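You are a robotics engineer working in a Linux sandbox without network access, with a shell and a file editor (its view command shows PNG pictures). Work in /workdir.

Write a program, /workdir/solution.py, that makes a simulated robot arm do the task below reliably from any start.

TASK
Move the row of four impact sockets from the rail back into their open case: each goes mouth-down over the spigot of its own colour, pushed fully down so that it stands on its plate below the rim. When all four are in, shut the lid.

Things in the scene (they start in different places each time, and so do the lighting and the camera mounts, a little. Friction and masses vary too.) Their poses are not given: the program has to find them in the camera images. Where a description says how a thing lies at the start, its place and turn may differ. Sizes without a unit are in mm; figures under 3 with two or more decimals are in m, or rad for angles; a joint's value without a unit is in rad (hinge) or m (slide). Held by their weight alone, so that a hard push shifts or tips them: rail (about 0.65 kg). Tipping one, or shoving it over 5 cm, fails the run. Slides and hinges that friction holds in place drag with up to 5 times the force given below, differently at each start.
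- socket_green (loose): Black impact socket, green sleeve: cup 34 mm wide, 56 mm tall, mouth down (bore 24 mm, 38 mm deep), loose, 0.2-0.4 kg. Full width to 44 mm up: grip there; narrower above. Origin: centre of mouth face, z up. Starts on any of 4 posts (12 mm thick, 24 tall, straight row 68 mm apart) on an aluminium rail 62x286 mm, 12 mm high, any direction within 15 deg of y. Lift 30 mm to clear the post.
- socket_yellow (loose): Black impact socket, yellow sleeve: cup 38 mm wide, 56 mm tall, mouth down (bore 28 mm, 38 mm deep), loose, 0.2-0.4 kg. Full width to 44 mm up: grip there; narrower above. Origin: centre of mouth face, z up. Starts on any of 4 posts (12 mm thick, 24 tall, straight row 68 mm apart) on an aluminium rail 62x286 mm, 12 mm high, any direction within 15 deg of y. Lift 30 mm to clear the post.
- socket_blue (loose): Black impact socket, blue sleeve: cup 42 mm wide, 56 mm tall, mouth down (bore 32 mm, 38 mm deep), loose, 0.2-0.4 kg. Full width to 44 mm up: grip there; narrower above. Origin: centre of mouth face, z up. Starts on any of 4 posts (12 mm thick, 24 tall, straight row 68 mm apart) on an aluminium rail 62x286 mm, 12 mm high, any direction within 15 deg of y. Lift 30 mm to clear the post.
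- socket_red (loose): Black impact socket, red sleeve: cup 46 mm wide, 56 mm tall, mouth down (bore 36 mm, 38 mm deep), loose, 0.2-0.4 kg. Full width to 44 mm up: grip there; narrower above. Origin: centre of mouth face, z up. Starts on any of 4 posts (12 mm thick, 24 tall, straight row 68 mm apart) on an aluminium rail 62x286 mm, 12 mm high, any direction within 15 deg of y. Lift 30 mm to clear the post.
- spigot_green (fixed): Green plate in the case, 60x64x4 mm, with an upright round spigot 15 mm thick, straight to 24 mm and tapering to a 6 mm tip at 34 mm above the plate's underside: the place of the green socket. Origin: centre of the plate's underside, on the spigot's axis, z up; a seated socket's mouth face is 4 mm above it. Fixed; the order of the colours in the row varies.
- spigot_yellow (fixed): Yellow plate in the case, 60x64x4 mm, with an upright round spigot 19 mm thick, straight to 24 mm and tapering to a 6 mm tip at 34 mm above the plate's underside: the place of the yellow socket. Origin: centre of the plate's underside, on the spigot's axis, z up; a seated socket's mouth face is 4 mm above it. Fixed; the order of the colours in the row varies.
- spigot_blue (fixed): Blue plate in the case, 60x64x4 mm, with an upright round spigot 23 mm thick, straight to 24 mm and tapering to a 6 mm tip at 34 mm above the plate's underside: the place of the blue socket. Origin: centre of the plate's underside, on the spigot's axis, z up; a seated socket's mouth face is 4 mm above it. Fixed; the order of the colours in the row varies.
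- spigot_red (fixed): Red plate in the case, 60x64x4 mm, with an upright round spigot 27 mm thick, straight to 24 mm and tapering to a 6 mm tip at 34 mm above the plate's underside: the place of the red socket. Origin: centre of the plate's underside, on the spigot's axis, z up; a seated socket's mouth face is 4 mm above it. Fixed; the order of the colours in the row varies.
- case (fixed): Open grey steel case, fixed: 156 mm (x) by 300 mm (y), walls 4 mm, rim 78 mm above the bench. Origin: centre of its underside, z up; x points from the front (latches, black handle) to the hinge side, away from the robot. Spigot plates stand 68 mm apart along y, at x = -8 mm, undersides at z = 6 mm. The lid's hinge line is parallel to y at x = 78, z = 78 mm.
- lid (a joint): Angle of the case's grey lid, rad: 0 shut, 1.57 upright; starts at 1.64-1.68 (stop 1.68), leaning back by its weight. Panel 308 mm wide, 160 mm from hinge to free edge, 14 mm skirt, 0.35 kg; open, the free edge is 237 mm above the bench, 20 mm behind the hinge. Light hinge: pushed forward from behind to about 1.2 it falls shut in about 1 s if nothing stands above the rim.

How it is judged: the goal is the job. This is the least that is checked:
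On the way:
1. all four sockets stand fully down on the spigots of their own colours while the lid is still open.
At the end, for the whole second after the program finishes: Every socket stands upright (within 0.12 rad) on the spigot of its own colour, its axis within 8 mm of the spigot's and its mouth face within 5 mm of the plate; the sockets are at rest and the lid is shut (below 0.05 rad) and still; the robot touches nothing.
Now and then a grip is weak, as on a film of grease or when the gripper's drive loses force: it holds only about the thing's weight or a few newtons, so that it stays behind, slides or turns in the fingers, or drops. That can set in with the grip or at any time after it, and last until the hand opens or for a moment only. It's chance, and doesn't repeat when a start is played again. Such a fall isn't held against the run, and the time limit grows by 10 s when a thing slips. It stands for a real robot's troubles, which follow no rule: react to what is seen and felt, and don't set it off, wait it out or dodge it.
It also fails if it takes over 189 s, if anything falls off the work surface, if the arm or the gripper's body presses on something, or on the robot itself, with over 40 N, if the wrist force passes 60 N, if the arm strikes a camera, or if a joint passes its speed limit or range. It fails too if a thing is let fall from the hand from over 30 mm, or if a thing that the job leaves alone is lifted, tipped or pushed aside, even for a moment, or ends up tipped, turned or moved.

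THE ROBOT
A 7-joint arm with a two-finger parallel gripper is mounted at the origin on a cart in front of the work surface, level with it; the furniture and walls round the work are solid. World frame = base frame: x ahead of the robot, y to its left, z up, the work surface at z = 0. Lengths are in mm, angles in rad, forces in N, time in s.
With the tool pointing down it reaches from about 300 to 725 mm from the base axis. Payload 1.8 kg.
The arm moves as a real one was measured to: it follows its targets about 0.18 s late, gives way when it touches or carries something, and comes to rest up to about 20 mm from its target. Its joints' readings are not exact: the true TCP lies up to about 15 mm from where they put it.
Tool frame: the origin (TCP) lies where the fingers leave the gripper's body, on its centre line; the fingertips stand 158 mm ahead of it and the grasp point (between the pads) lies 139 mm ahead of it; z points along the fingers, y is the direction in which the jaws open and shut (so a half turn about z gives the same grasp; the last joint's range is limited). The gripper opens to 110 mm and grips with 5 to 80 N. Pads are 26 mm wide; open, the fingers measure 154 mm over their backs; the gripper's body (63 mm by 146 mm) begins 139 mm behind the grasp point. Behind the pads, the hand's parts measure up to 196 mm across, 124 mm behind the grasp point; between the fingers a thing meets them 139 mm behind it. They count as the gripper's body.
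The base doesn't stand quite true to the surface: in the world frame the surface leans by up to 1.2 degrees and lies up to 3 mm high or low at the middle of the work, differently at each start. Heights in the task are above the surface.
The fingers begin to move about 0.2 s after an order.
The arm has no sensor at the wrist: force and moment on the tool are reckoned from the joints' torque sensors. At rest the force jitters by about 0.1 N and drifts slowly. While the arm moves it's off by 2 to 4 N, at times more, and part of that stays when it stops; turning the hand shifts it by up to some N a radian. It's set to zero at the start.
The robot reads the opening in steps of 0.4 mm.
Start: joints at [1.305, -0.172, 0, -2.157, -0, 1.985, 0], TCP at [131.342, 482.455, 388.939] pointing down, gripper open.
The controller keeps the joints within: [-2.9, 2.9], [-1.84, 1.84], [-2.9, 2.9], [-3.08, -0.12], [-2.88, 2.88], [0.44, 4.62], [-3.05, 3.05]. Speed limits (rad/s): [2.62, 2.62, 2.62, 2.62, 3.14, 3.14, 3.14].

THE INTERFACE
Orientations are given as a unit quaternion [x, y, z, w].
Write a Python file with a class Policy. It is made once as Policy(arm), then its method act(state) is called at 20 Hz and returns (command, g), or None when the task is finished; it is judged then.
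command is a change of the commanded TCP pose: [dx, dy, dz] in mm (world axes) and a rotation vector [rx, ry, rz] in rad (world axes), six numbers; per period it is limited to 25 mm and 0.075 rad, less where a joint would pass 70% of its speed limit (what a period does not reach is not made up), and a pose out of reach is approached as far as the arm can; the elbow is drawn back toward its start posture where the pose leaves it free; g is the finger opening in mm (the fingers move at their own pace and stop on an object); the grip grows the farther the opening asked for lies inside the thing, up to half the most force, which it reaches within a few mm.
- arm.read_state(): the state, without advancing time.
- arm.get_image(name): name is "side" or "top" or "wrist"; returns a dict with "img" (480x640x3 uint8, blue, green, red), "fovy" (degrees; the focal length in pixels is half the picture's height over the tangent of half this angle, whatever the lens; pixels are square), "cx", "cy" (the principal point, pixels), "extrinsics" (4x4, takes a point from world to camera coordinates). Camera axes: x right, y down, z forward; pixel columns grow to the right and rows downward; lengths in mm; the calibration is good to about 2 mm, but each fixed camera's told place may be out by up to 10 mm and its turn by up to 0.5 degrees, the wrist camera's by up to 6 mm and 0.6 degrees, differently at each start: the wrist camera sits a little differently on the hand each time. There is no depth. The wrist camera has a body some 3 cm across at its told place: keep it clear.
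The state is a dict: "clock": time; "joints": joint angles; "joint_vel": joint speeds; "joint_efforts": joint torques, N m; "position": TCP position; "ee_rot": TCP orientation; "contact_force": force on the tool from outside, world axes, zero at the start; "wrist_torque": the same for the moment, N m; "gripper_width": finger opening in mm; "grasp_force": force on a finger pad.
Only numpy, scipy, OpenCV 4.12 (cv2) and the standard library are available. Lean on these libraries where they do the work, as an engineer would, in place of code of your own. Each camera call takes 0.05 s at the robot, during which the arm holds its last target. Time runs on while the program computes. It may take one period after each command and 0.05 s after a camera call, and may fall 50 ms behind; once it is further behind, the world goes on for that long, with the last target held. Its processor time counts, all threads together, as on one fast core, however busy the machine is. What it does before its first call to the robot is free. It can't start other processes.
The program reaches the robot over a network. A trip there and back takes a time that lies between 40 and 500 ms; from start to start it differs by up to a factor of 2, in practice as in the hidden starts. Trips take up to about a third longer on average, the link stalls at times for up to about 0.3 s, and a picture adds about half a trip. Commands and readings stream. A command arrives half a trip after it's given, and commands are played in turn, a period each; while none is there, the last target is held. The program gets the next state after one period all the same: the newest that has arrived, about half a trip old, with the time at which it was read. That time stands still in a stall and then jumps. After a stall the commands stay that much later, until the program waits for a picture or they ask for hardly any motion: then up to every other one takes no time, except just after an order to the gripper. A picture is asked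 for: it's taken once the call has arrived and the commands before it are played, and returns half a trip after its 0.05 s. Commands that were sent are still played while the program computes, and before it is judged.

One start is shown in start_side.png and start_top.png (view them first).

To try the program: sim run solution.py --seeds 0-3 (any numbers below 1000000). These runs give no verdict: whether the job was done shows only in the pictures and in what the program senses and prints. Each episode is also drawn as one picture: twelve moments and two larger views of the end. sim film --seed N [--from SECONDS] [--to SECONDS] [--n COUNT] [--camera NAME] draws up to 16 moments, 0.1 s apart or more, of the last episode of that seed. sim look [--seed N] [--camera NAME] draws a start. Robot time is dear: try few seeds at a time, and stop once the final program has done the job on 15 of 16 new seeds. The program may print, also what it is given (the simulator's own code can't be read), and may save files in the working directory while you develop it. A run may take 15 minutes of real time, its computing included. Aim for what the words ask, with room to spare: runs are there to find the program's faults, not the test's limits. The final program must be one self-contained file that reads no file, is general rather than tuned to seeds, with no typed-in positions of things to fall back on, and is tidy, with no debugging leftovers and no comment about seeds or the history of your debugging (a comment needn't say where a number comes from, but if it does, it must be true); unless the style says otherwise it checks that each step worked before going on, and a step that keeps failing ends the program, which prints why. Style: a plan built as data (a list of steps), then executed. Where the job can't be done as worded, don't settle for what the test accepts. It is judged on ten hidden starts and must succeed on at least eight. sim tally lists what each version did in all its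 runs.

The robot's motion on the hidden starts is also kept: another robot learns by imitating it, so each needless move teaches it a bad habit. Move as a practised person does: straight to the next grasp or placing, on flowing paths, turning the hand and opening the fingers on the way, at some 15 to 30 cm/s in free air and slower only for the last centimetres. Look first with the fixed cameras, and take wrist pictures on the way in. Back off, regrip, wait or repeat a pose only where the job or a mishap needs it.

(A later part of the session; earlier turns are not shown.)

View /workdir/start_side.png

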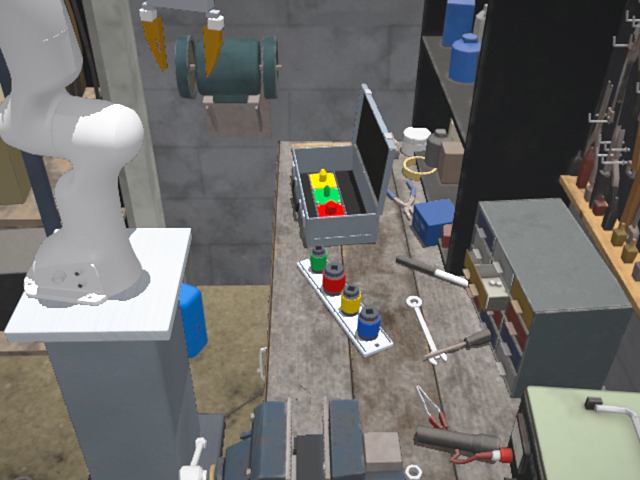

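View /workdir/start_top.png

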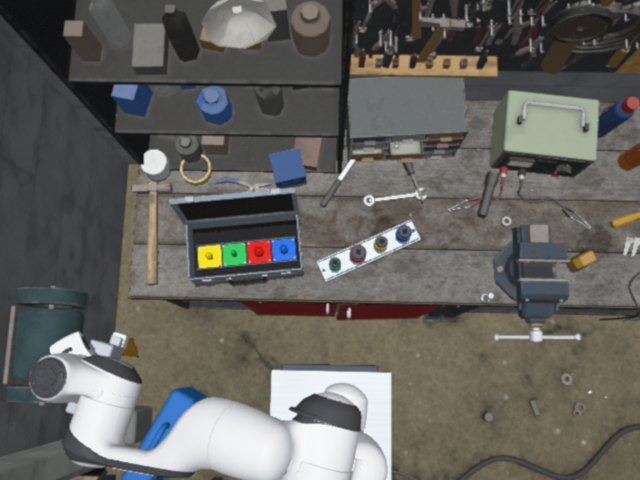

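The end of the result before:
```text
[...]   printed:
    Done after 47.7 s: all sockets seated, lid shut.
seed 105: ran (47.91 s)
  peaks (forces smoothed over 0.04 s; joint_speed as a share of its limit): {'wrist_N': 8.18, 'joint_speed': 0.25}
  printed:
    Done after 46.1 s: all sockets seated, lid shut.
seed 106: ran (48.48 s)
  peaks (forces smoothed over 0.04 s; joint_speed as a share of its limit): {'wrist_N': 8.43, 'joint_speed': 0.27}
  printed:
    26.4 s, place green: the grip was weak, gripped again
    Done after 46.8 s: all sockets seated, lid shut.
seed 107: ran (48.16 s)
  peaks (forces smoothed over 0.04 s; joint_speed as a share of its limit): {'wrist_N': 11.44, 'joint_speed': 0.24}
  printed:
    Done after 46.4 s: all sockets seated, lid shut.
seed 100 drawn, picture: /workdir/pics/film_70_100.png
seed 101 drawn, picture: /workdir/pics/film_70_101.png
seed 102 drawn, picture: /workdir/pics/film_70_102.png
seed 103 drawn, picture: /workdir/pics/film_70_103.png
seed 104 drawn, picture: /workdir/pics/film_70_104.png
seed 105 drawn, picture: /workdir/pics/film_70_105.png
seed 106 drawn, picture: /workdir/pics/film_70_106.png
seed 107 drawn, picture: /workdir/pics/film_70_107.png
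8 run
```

```bash
cd /workdir && ls -la solution.py && md5sum solution.py && sim run solution.py --seeds 108-115 2>&1 | tail -120
```

View /workdir/pics/film_70_100.png

```text
-rw-r--r-- 1 agent agent 57528 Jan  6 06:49 solution.py
581f30661282e107bce66f214f3ef42d  solution.py
seed 108: ran (45.53 s)
  peaks (forces smoothed over 0.04 s; joint_speed as a share of its limit): {'wrist_N': 9.09, 'joint_speed': 0.37}
  printed:
    Done after 43.8 s: all sockets seated, lid shut.
seed 109: ran (47.46 s)
  peaks (forces smoothed over 0.04 s; joint_speed as a share of its limit): {'wrist_N': 7.21, 'joint_speed': 0.24}
  printed:
    Done after 45.6 s: all sockets seated, lid shut.
seed 110: ran (46.04 s)
  peaks (forces smoothed over 0.04 s; joint_speed as a share of its limit): {'wrist_N': 8.85, 'joint_speed': 0.26}
  printed:
    Done after 44.3 s: all sockets seated, lid shut.
seed 111: ran (46.58 s)
  peaks (forces smoothed over 0.04 s; joint_speed as a share of its limit): {'wrist_N': 10.54, 'joint_speed': 0.22}
  printed:
    Done after 44.9 s: all sockets seated, lid shut.
seed 112: ran (51.6 s)
  peaks (forces smoothed over 0.04 s; joint_speed as a share of its limit): {'wrist_N': 10.1, 'joint_speed': 0.24}
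  printed:
    Done after 49.8 s: all sockets seated, lid shut.
seed 113: ran (47.02 s)
  peaks (forces smoothed over 0.04 s; joint_speed as a share of its limit): {'wrist_N': 11.25, 'joint_speed': 0.3}
  printed:
    25.1 s, place green: the grip was weak, gripped again
    Done after 45.2 s: all sockets seated, lid shut.
seed 114: ran (45.28 s)
  peaks (forces smoothed over 0.04 s; joint_speed as a share of its limit): {'wrist_N': 8.33, 'joint_speed': 0.32}
  printed:
    Done after 43.6 s: all sockets seated, lid shut.
seed 115: ran (46.7 s)
  peaks (forces smoothed over 0.04 s; joint_speed as a share of its limit): {'wrist_N': 7.86, 'joint_speed': 0.32}
  printed:
    Done after 45.1 s: all sockets seated, lid shut.
seed 108 drawn, picture: /workdir/pics/film_78_108.png
seed 109 drawn, picture: /workdir/pics/film_78_109.png
seed 110 drawn, picture: /workdir/pics/film_78_110.png
seed 111 drawn, picture: /workdir/pics/film_78_111.png
seed 112 drawn, picture: /workdir/pics/film_78_112.png
seed 113 drawn, picture: /workdir/pics/film_78_113.png
seed 114 drawn, picture: /workdir/pics/film_78_114.png
seed 115 drawn, picture: /workdir/pics/film_78_115.png
8 run
```

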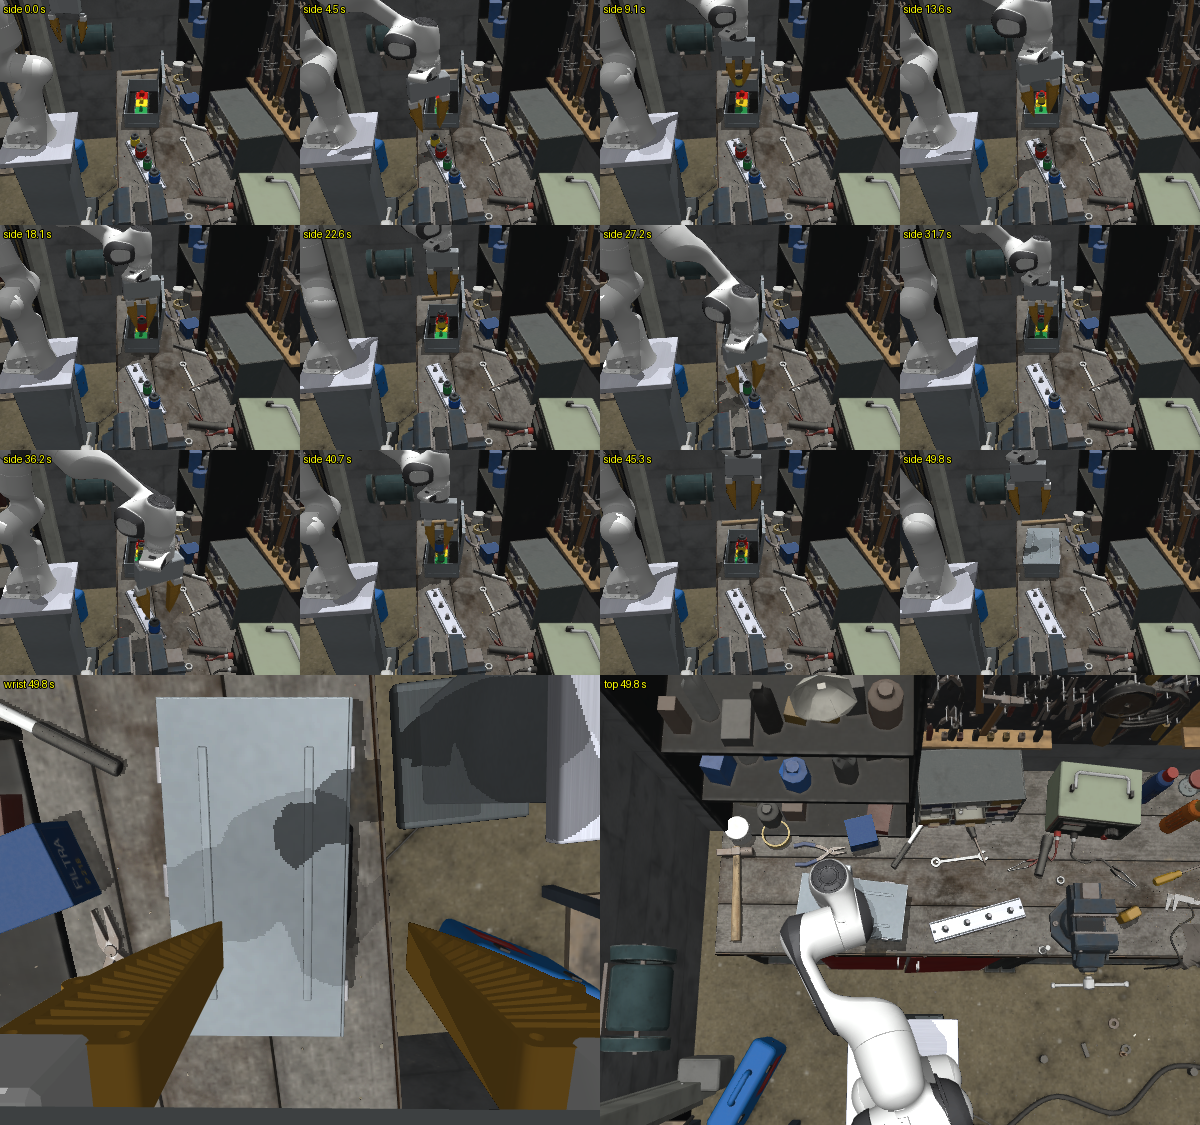

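```bash
cd /workdir && cat > /tmp/m.py <<'E'
import cv2,glob,numpy as np
T=[]
for s in range(100,116):
    f=glob.glob(f'pics/film_7[08]_{s}.png')[0]
    im=cv2.imread(f)
    a=cv2.resize(im[450:675,900:1200][50:225,70:210],(180,225))
    b=cv2.resize(im[675:,:600],(300,225))
    t=np.hstack([a,b]);cv2.putText(t,str(s),(5,20),0,0.7,(0,255,255),2);T.append(t)
cv2.imwrite('/tmp/ends.png',np.vstack([np.hstack(T[i:i+4]) for i in range(0,16,4)]))
E
python3 /tmp/m.py; sim tally | tail -30; sim film --seed 112 --from 44 --to 51.6 --n 16 --camera wrist
```

View /tmp/ends.png

```text
version 1, probe0.py: 8 runs, on seeds 0-7; peak wrist force 0 N, highest fall 0 mm, largest shift of a thing to be left alone 0 mm
version 2, probe1.py: 2 runs, on seeds 0-1; peak wrist force 1 N, highest fall 0 mm, largest shift of a thing to be left alone 0 mm
version 3, dev.py: 2 runs, on seeds 0-1; peak wrist force 10 N, highest fall 0 mm, largest shift of a thing to be left alone 0 mm
version 4, dev.py: 6 runs, on seeds 2-7; peak wrist force 10 N, highest fall 0 mm, largest shift of a thing to be left alone 1 mm
version 5, dev.py: 12 runs, on seeds 10-21; peak wrist force 32 N, highest fall 82 mm, largest shift of a thing to be left alone 7 mm
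version 6, dev.py: 2 runs, on seeds 30-31; peak wrist force 5 N, highest fall 0 mm, largest shift of a thing to be left alone 0 mm
version 7, dev.py: 4 runs, on seeds 40-43; peak wrist force 24 N, highest fall 75 mm, largest shift of a thing to be left alone 6 mm
version 8, dev.py: 6 runs, on seeds 44-49; peak wrist force 36 N, highest fall 70 mm, largest shift of a thing to be left alone 1 mm
version 9, dev.py: 8 runs, on seeds 50-57; peak wrist force 10 N, highest fall 660 mm, largest shift of a thing to be left alone 2 mm
version 10, dev.py: 4 runs, on seeds 60-63; peak wrist force 8 N, highest fall 0 mm, largest shift of a thing to be left alone 1 mm
version 11, dev.py: 8 runs, on seeds 70-77; peak wrist force 22 N, highest fall 620 mm, largest shift of a thing to be left alone 11 mm
version 12, solution.py as it stands: 16 runs, on seeds 100-115; peak wrist force 12 N, highest fall 0 mm, largest shift of a thing to be left alone 0 mm
picture: /workdir/pics/part_3_112.png
```

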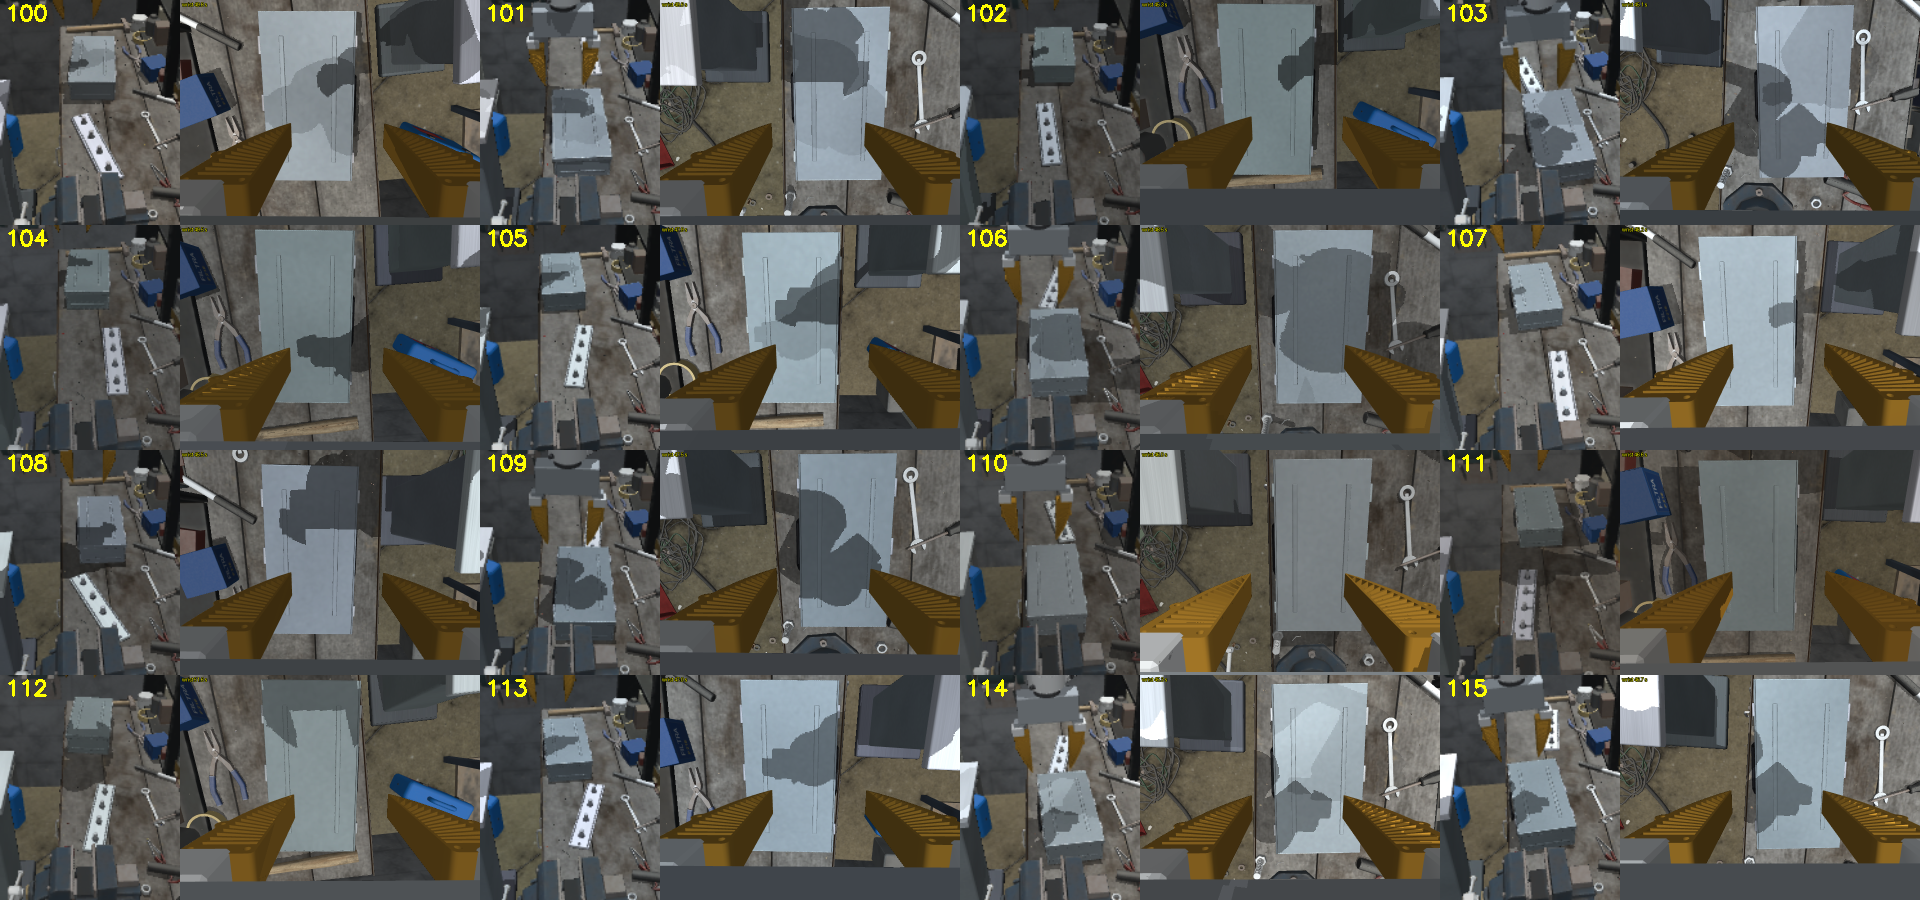

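View /workdir/pics/part_3_112.png

```bash
cd /workdir && grep -n "^import\|^from\|open(\|imwrite\|imread\|seed\|TODO" solution.py; sed -n 1,30p solution.py; md5sum solution.py
```

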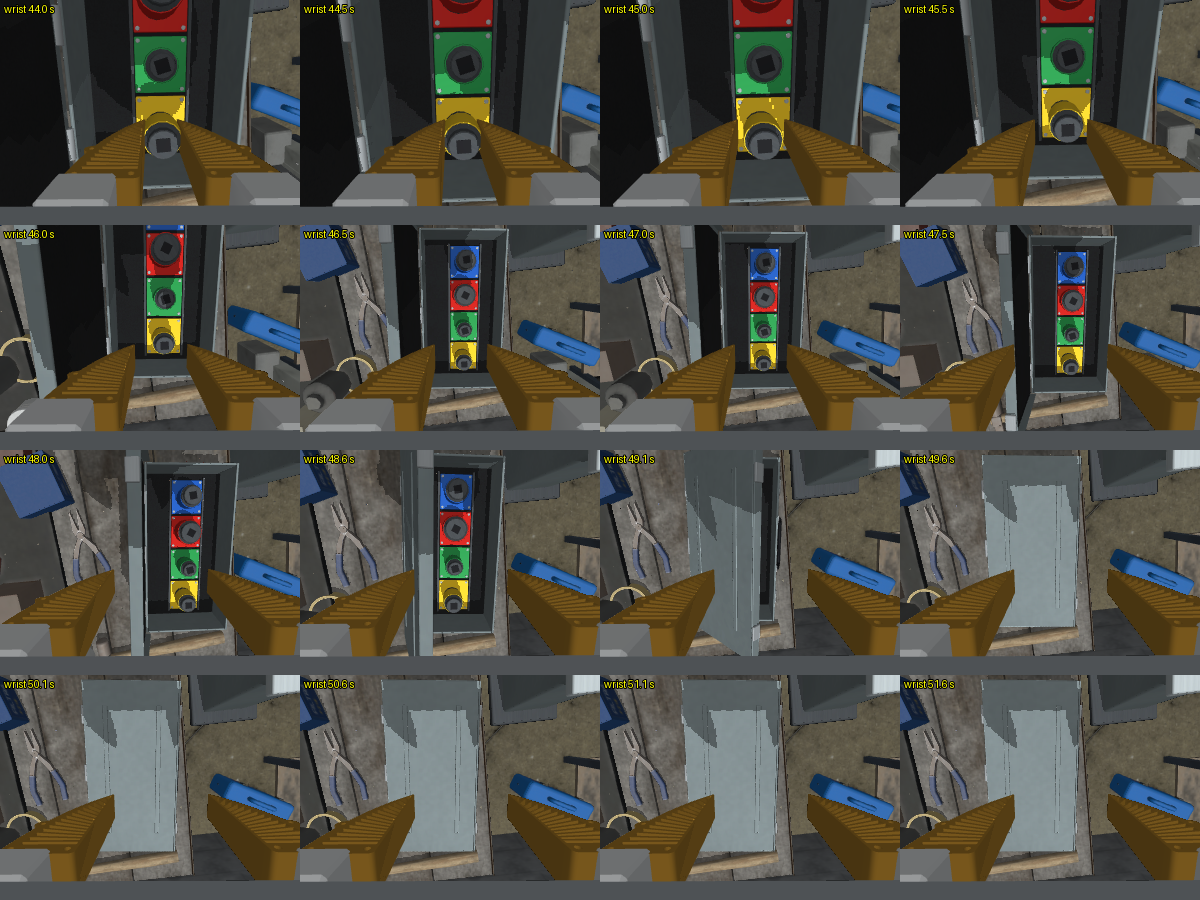

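```text
8:import itertools
9:from collections import Counter, deque, namedtuple
11:import cv2
12:import numpy as np
13:from scipy.ndimage import maximum_filter1d, uniform_filter1d
14:from scipy.spatial.transform import Rotation
"""Move four impact sockets from their rail onto the spigots of their case, then shut the lid.

The top camera gives the rough layout. A wrist picture above each socket and each spigot
gives the exact places, by fitting the known outlines to the colour edges. The plan is a
list of steps; a step that goes wrong names the steps that make up for it.
Lengths are in mm, angles in rad, forces in N, times in s.
"""
import itertools
from collections import Counter, deque, namedtuple

import cv2
import numpy as np
from scipy.ndimage import maximum_filter1d, uniform_filter1d
from scipy.spatial.transform import Rotation

cv2.setNumThreads(1)

# Sockets
RADIUS = {"green": 17.0, "yellow": 19.0, "blue": 21.0, "red": 23.0}
SOCKET_HEIGHT, SHOULDER = 56.0, 44.0
CAP_SHARE = 0.74            # radius of the narrow top, as a share of the full radius
DRIVE_HALF = 6.35           # half the side of the dark square in the top
SLEEVE_SPAN = (9.5, 42.5)   # heights above the mouth between which the sleeve shows
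SLEEVE_INSET = 0.5          # how far its edge appears inside the full radius when seen end on
LIP_INSET = 1.9             # the same for the inner edge of its lip

# Rail and case
PITCH, RAIL_HALF, RAIL_TOP, POST_HEIGHT = 68.0, (31.0, 143.0), 12.0, 24.0
PLATE_X, PLATE_TOP, PLATE_HALF, SPIGOT_HEIGHT = -8.0, 10.0, (30.0, 32.0), 30.0
CASE_HALF, WALL, RIM = (78.0, 150.0), 4.0, 78.0
581f30661282e107bce66f214f3ef42d  solution.py
```

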